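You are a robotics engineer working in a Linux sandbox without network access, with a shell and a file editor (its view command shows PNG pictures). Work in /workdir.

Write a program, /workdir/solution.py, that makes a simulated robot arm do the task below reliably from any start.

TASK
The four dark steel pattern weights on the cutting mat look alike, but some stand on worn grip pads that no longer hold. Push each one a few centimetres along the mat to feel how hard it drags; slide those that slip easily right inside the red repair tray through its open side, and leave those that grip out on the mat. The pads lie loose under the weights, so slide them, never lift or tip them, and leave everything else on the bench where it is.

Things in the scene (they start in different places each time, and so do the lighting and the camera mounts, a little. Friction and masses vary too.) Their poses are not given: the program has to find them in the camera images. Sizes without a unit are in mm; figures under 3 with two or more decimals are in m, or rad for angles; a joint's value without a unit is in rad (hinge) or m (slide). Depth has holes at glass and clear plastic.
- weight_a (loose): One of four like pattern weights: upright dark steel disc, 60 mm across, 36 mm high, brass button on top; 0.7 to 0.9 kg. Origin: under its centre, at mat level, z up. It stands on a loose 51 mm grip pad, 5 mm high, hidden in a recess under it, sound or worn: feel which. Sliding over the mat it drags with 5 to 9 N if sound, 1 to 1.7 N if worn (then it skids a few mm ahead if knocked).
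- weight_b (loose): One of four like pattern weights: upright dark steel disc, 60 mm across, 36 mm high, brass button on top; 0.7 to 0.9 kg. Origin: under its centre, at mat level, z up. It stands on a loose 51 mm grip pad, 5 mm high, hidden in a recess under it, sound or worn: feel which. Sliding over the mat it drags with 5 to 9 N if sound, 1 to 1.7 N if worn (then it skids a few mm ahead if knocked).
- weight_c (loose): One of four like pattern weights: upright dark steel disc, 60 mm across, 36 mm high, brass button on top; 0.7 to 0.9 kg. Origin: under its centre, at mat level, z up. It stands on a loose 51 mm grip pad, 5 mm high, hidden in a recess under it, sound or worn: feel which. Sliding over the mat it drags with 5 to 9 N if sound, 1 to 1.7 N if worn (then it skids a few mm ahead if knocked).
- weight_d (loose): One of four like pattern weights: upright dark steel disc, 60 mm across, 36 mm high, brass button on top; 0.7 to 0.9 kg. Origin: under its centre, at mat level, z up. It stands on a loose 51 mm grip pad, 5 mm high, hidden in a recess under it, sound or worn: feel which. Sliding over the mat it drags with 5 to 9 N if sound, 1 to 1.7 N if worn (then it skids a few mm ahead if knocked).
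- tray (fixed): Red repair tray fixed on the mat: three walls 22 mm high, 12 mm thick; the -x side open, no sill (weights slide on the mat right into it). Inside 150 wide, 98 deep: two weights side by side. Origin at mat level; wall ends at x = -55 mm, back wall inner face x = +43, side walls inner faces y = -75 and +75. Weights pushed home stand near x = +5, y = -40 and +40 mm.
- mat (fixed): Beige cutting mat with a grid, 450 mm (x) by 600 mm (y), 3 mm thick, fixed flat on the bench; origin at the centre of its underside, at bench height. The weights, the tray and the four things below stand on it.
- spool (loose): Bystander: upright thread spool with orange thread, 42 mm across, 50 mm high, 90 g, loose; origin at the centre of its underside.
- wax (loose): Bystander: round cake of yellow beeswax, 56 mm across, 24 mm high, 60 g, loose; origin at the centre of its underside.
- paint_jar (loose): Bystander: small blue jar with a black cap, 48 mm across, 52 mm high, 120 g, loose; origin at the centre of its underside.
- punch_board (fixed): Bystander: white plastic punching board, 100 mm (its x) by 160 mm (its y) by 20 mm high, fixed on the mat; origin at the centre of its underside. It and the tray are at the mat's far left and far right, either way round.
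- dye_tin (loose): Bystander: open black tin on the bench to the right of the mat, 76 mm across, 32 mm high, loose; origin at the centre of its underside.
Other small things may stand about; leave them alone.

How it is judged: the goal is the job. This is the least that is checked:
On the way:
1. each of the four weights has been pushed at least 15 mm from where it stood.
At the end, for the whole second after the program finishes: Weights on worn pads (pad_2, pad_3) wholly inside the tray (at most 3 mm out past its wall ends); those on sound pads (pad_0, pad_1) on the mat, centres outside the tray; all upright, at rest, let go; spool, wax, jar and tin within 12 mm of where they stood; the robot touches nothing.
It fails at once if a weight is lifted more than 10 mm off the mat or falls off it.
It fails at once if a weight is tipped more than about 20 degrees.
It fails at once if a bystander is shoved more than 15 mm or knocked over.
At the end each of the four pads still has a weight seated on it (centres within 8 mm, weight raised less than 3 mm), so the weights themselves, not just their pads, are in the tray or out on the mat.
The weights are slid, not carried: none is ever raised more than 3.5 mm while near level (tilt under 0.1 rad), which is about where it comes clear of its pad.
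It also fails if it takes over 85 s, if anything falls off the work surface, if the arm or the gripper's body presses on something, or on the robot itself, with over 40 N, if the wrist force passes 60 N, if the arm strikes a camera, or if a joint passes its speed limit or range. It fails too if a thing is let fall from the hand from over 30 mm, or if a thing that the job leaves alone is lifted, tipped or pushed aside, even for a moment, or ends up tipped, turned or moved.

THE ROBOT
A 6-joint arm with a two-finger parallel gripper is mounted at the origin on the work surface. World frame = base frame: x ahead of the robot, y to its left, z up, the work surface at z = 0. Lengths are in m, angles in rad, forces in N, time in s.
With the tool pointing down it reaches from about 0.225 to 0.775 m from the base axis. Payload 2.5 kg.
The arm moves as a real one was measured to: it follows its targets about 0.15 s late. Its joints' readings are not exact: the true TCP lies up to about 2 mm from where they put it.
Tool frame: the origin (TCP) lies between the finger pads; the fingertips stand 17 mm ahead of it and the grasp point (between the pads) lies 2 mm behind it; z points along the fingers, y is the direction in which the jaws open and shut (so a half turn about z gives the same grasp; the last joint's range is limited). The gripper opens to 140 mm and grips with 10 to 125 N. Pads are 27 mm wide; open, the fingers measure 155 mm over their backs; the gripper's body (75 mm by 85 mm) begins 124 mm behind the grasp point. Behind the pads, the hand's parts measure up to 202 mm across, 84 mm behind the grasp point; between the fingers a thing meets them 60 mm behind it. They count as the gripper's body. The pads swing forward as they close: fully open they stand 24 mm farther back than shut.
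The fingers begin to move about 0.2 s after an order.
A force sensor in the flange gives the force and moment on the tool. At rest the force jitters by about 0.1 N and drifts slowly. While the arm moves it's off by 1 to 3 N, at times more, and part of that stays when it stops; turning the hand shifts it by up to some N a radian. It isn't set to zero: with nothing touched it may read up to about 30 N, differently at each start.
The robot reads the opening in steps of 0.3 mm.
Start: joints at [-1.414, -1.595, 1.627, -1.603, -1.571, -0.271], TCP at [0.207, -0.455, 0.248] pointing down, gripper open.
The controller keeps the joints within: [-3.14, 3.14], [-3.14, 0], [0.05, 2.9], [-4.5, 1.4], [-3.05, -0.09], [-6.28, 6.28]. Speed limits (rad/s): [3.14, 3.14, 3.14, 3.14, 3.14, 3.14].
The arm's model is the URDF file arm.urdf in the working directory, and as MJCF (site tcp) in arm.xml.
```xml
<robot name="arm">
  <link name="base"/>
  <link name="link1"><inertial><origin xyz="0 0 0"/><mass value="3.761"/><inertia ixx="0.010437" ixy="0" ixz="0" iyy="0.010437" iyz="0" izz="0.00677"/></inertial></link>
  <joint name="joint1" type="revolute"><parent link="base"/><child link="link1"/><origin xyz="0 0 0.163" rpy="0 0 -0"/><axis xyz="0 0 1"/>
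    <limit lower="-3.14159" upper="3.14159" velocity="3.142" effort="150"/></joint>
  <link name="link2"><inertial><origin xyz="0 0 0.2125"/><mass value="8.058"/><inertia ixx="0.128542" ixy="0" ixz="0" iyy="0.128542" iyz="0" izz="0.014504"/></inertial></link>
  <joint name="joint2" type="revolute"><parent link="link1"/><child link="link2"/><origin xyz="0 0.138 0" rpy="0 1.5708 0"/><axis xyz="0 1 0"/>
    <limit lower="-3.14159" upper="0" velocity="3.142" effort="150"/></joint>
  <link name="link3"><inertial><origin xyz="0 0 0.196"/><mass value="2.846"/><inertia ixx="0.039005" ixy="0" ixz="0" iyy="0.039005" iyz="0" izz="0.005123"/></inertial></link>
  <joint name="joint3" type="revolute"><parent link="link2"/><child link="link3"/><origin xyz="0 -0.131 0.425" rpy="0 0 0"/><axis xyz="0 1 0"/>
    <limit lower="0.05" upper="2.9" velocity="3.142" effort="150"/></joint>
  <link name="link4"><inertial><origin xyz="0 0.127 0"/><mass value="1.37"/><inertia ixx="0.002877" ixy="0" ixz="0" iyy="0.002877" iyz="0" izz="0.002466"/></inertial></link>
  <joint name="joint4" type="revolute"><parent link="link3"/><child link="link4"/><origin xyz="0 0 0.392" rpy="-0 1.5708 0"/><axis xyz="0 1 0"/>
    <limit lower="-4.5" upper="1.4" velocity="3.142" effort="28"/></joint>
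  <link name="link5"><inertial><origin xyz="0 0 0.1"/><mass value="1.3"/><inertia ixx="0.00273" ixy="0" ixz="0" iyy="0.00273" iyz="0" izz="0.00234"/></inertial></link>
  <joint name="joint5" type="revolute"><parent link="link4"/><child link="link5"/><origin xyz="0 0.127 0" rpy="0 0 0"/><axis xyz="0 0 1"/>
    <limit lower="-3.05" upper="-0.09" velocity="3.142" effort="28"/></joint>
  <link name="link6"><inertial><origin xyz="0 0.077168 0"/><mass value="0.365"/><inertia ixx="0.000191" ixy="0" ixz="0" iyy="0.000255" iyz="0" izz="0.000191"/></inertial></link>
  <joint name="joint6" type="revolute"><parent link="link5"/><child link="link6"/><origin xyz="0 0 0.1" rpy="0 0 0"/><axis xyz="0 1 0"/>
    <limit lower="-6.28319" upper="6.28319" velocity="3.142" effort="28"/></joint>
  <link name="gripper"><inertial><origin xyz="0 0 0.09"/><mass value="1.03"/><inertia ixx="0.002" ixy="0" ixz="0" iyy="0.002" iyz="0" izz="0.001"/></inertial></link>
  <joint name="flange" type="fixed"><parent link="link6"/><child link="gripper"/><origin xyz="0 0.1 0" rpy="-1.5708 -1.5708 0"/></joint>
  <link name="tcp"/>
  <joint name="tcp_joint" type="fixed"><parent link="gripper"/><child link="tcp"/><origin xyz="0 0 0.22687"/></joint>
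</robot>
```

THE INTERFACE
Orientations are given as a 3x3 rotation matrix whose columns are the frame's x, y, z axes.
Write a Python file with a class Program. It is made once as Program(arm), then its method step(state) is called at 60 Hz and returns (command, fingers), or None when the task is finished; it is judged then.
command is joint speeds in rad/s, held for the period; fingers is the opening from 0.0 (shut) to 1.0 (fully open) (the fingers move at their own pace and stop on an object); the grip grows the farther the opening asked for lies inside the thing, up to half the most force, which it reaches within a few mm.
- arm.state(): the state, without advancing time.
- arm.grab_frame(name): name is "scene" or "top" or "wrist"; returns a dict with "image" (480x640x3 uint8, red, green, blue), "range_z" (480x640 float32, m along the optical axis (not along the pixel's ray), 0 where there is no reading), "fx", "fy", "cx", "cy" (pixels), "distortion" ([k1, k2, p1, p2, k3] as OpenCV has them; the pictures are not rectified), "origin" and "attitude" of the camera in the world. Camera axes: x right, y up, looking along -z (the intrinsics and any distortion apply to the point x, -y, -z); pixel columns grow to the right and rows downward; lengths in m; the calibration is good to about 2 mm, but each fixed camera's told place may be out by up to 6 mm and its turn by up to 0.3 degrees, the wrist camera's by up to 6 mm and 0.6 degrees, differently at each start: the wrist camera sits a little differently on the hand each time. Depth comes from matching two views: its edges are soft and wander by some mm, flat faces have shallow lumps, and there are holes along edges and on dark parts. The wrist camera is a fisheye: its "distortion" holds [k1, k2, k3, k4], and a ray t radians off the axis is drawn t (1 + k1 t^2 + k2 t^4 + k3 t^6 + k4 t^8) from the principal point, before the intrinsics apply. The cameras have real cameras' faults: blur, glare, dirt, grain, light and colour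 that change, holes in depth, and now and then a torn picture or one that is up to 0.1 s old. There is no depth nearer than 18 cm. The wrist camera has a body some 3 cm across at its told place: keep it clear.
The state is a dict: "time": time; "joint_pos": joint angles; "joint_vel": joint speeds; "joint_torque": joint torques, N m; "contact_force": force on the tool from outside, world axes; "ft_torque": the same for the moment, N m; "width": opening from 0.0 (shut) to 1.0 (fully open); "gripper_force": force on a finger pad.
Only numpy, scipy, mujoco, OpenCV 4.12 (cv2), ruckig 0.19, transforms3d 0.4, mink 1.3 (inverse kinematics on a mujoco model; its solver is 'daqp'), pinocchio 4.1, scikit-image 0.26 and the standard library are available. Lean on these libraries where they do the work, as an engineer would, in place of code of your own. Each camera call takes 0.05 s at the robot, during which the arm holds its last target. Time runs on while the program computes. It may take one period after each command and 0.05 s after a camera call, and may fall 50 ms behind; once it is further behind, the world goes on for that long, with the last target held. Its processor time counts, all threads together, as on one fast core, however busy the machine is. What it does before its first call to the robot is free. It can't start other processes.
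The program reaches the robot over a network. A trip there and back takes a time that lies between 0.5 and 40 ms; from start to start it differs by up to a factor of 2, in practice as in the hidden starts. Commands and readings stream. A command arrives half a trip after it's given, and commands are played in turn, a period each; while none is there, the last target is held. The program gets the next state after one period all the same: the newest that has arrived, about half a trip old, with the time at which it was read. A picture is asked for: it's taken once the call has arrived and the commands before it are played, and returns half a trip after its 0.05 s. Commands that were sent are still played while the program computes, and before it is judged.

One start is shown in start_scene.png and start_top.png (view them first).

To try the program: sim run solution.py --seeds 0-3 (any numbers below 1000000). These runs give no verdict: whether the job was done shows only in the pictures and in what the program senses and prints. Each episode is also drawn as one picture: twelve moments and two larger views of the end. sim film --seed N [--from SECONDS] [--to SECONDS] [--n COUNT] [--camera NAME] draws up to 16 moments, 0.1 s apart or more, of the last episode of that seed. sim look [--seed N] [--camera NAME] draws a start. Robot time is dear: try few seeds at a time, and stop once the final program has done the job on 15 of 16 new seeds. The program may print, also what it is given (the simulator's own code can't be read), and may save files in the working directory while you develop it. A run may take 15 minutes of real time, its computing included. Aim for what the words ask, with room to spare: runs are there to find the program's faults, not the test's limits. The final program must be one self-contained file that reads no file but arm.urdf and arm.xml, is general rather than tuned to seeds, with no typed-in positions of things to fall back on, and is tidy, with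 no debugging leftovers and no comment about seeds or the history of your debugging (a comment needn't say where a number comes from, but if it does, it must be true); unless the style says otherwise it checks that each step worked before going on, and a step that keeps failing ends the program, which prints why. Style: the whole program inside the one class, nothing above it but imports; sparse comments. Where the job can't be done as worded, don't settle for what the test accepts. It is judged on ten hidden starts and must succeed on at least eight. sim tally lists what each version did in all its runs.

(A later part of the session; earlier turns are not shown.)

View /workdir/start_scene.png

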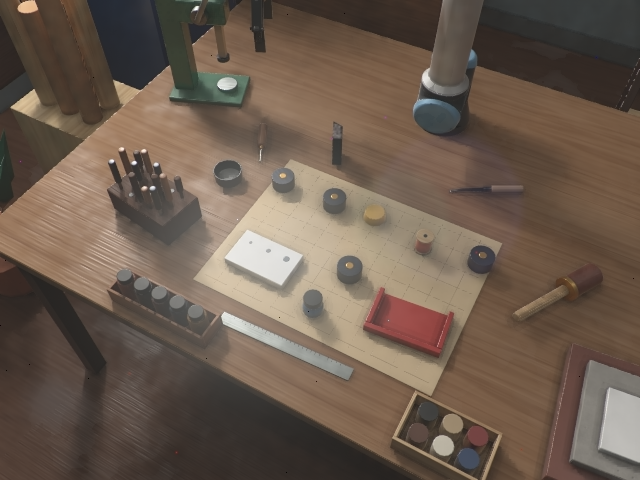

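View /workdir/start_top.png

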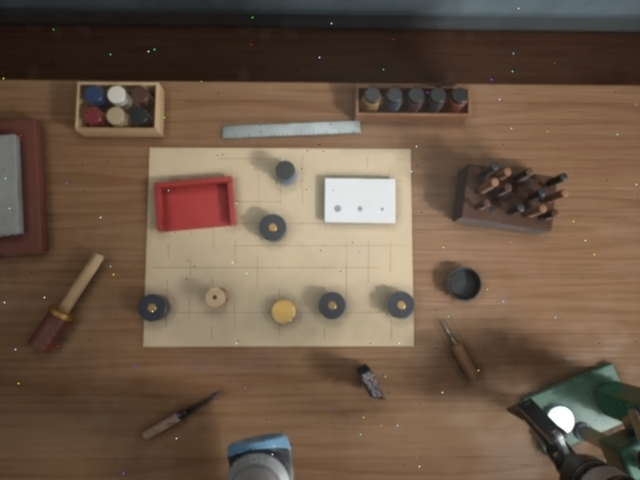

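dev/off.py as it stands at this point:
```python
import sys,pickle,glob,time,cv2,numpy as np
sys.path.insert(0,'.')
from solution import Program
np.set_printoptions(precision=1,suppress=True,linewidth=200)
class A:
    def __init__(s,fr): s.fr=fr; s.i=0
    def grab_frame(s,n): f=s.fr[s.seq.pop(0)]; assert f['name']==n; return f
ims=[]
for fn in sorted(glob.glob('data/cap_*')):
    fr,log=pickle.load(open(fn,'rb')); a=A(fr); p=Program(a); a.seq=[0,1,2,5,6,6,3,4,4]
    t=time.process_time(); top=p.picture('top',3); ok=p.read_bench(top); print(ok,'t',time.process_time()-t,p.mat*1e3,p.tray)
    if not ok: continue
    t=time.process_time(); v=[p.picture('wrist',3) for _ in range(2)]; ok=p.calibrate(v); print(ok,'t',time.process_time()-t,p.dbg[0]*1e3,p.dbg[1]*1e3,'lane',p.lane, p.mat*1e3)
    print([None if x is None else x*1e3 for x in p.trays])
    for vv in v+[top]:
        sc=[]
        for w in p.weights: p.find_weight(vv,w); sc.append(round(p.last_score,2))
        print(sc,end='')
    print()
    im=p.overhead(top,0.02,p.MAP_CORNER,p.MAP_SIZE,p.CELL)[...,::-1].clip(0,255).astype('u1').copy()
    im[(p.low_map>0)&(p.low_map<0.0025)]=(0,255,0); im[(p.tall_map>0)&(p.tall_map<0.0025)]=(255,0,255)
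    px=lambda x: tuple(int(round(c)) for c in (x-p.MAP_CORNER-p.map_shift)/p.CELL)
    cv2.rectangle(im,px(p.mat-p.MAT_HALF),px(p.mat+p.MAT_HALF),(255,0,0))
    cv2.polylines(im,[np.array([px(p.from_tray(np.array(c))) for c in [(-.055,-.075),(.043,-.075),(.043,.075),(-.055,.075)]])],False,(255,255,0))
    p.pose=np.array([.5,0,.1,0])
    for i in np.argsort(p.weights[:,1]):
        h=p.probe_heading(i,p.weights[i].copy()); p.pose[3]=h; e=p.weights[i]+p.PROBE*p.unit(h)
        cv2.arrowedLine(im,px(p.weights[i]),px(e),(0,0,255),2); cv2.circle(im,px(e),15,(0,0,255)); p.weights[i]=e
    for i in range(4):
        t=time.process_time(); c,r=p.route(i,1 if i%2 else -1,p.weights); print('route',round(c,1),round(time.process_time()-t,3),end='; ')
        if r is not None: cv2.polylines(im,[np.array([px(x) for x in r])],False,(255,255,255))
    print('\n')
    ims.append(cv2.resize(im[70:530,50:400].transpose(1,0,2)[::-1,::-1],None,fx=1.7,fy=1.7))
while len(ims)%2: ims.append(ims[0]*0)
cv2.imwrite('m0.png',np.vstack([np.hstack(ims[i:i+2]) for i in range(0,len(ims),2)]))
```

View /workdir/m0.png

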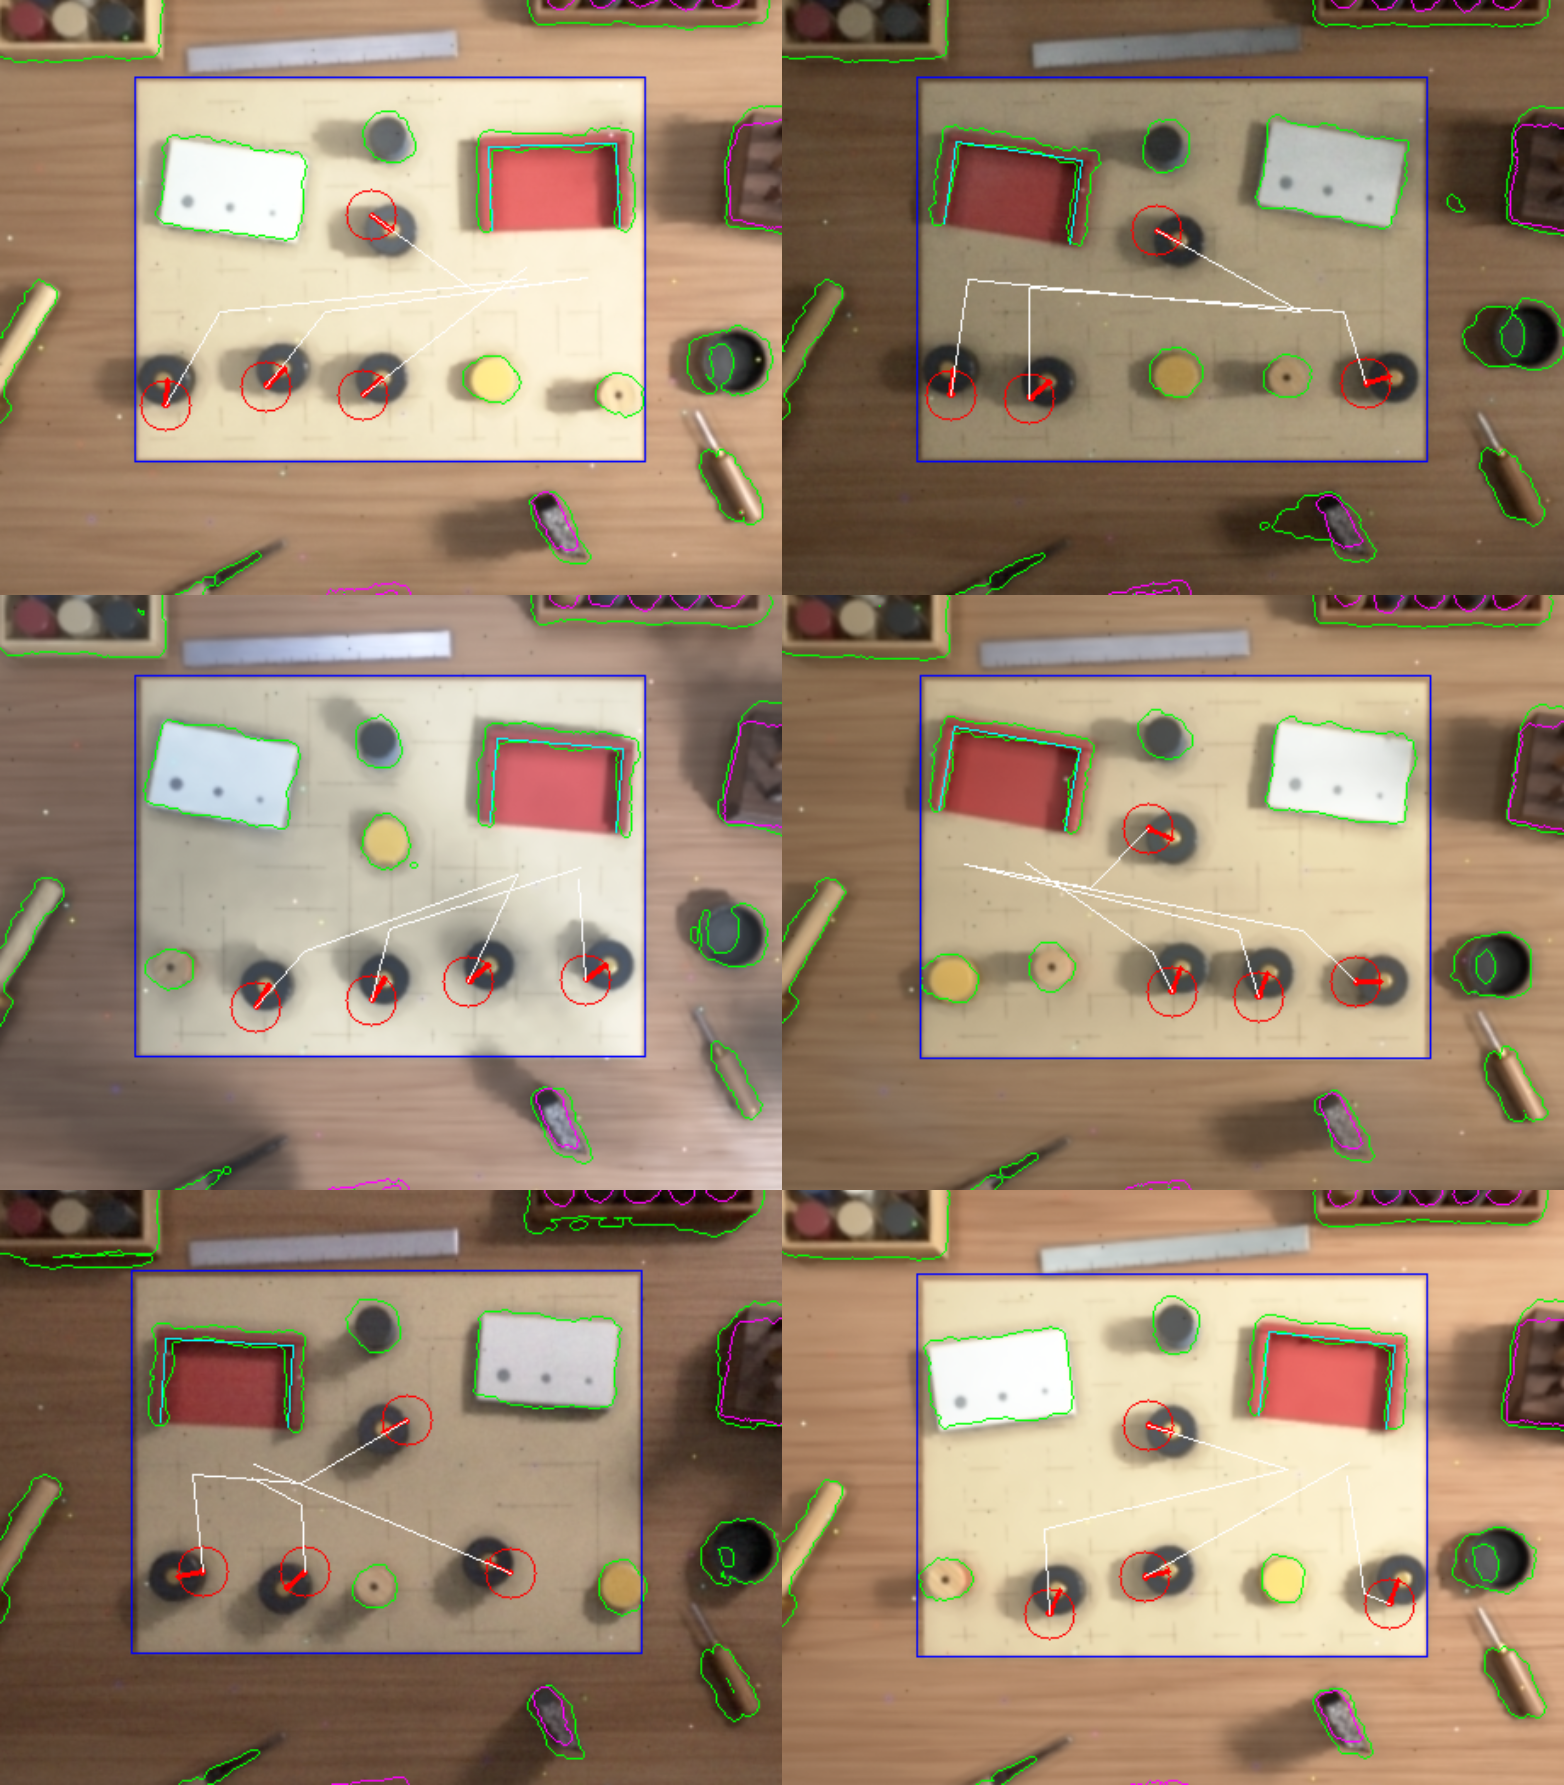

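```bash
cd /workdir; cat > dev/off2.py <<'E'
exec(open('dev/off.py').read().split('ims=[]')[0])
from scipy.spatial.transform import Rotation as Ro
for fn in sorted(glob.glob('data/cap_*')):
    fr,log=pickle.load(open(fn,'rb')); a=A(fr); p=Program(a); a.seq=[0,1,2,5,6,6,3,4,4]
    top=p.picture('top',3); p.read_bench(top); v=[p.picture('wrist',3) for _ in range(2)]; p.calibrate(v)
    for vv in v:
        print('w err',np.mean([p.find_weight(vv,w)-w for w in p.weights],0)*1e3,end=' ')
        R=vv['R'].copy();o=vv['origin'].copy(); p.level(vv); print('relevel',Ro.from_matrix(vv['R']@R.T).as_rotvec()*1e3,(vv['origin']-o)[2]*1e3); vv['R']=R; vv['origin']=o
ims=[]
for vv in v+[top]:
  c=p.tray[:2]-.11-(p.map_shift if vv is top else 0)
  r=[]
  for z in (0.003,0.025):
    im=p.overhead(vv,z,c,(440,440),.0005)[...,::-1].clip(0,255).astype('u1').copy()
    px=lambda x: np.rint((x-(p.tray[:2]-.11))/.0005).astype(int)
    cv2.polylines(im,[np.array([px(p.from_tray(np.array(c))) for c in [(-.055,-.075),(.043,-.075),(.043,.075),(-.055,.075),(-.055,.087),(.055,.087),(.055,-.087),(-.055,-.087)]])],True,(255,255,0))
    r.append(im)
  ims.append(np.vstack(r))
cv2.imwrite('m0.png',np.hstack(ims))
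E
python dev/off2.py
```

View /workdir/m0.png

```text
w err [3.1 2.6] relevel [-4.8  6.1 -0. ] 0.04217240381143572
w err [ 0.  -0.1] relevel [-0. -0. -0.] -0.013757101178568654
w err [3.3 3.8] relevel [-6.1  5.9 -0. ] 0.07166675720693405
w err [-0.1 -0.1] relevel [0.  0.1 0. ] -0.006838530530628439
w err [3.8 2.6] relevel [-4.8  6.9 -0. ] 0.002507289313058436
w err [-0.1  0. ] relevel [ 0.  -0.1  0. ] -0.005893181544647241
w err [3.4 3.5] relevel [-5.8  6.  -0. ] 0.0260816781433304
w err [0.  0.1] relevel [-0. -0. -0.] -0.0016255223916905592
w err [3.3 3.3] relevel [-5.6  6.  -0. ] 0.02174455877435033
w err [0. 0.] relevel [ 0.1  0.  -0. ] -0.017461660051787398
w err [3.6 2.8] relevel [-4.6  6.2 -0. ] 0.0163608700974871
w err [-0.1  0. ] relevel [-0. -0. -0.] -0.0002597873578480403
```

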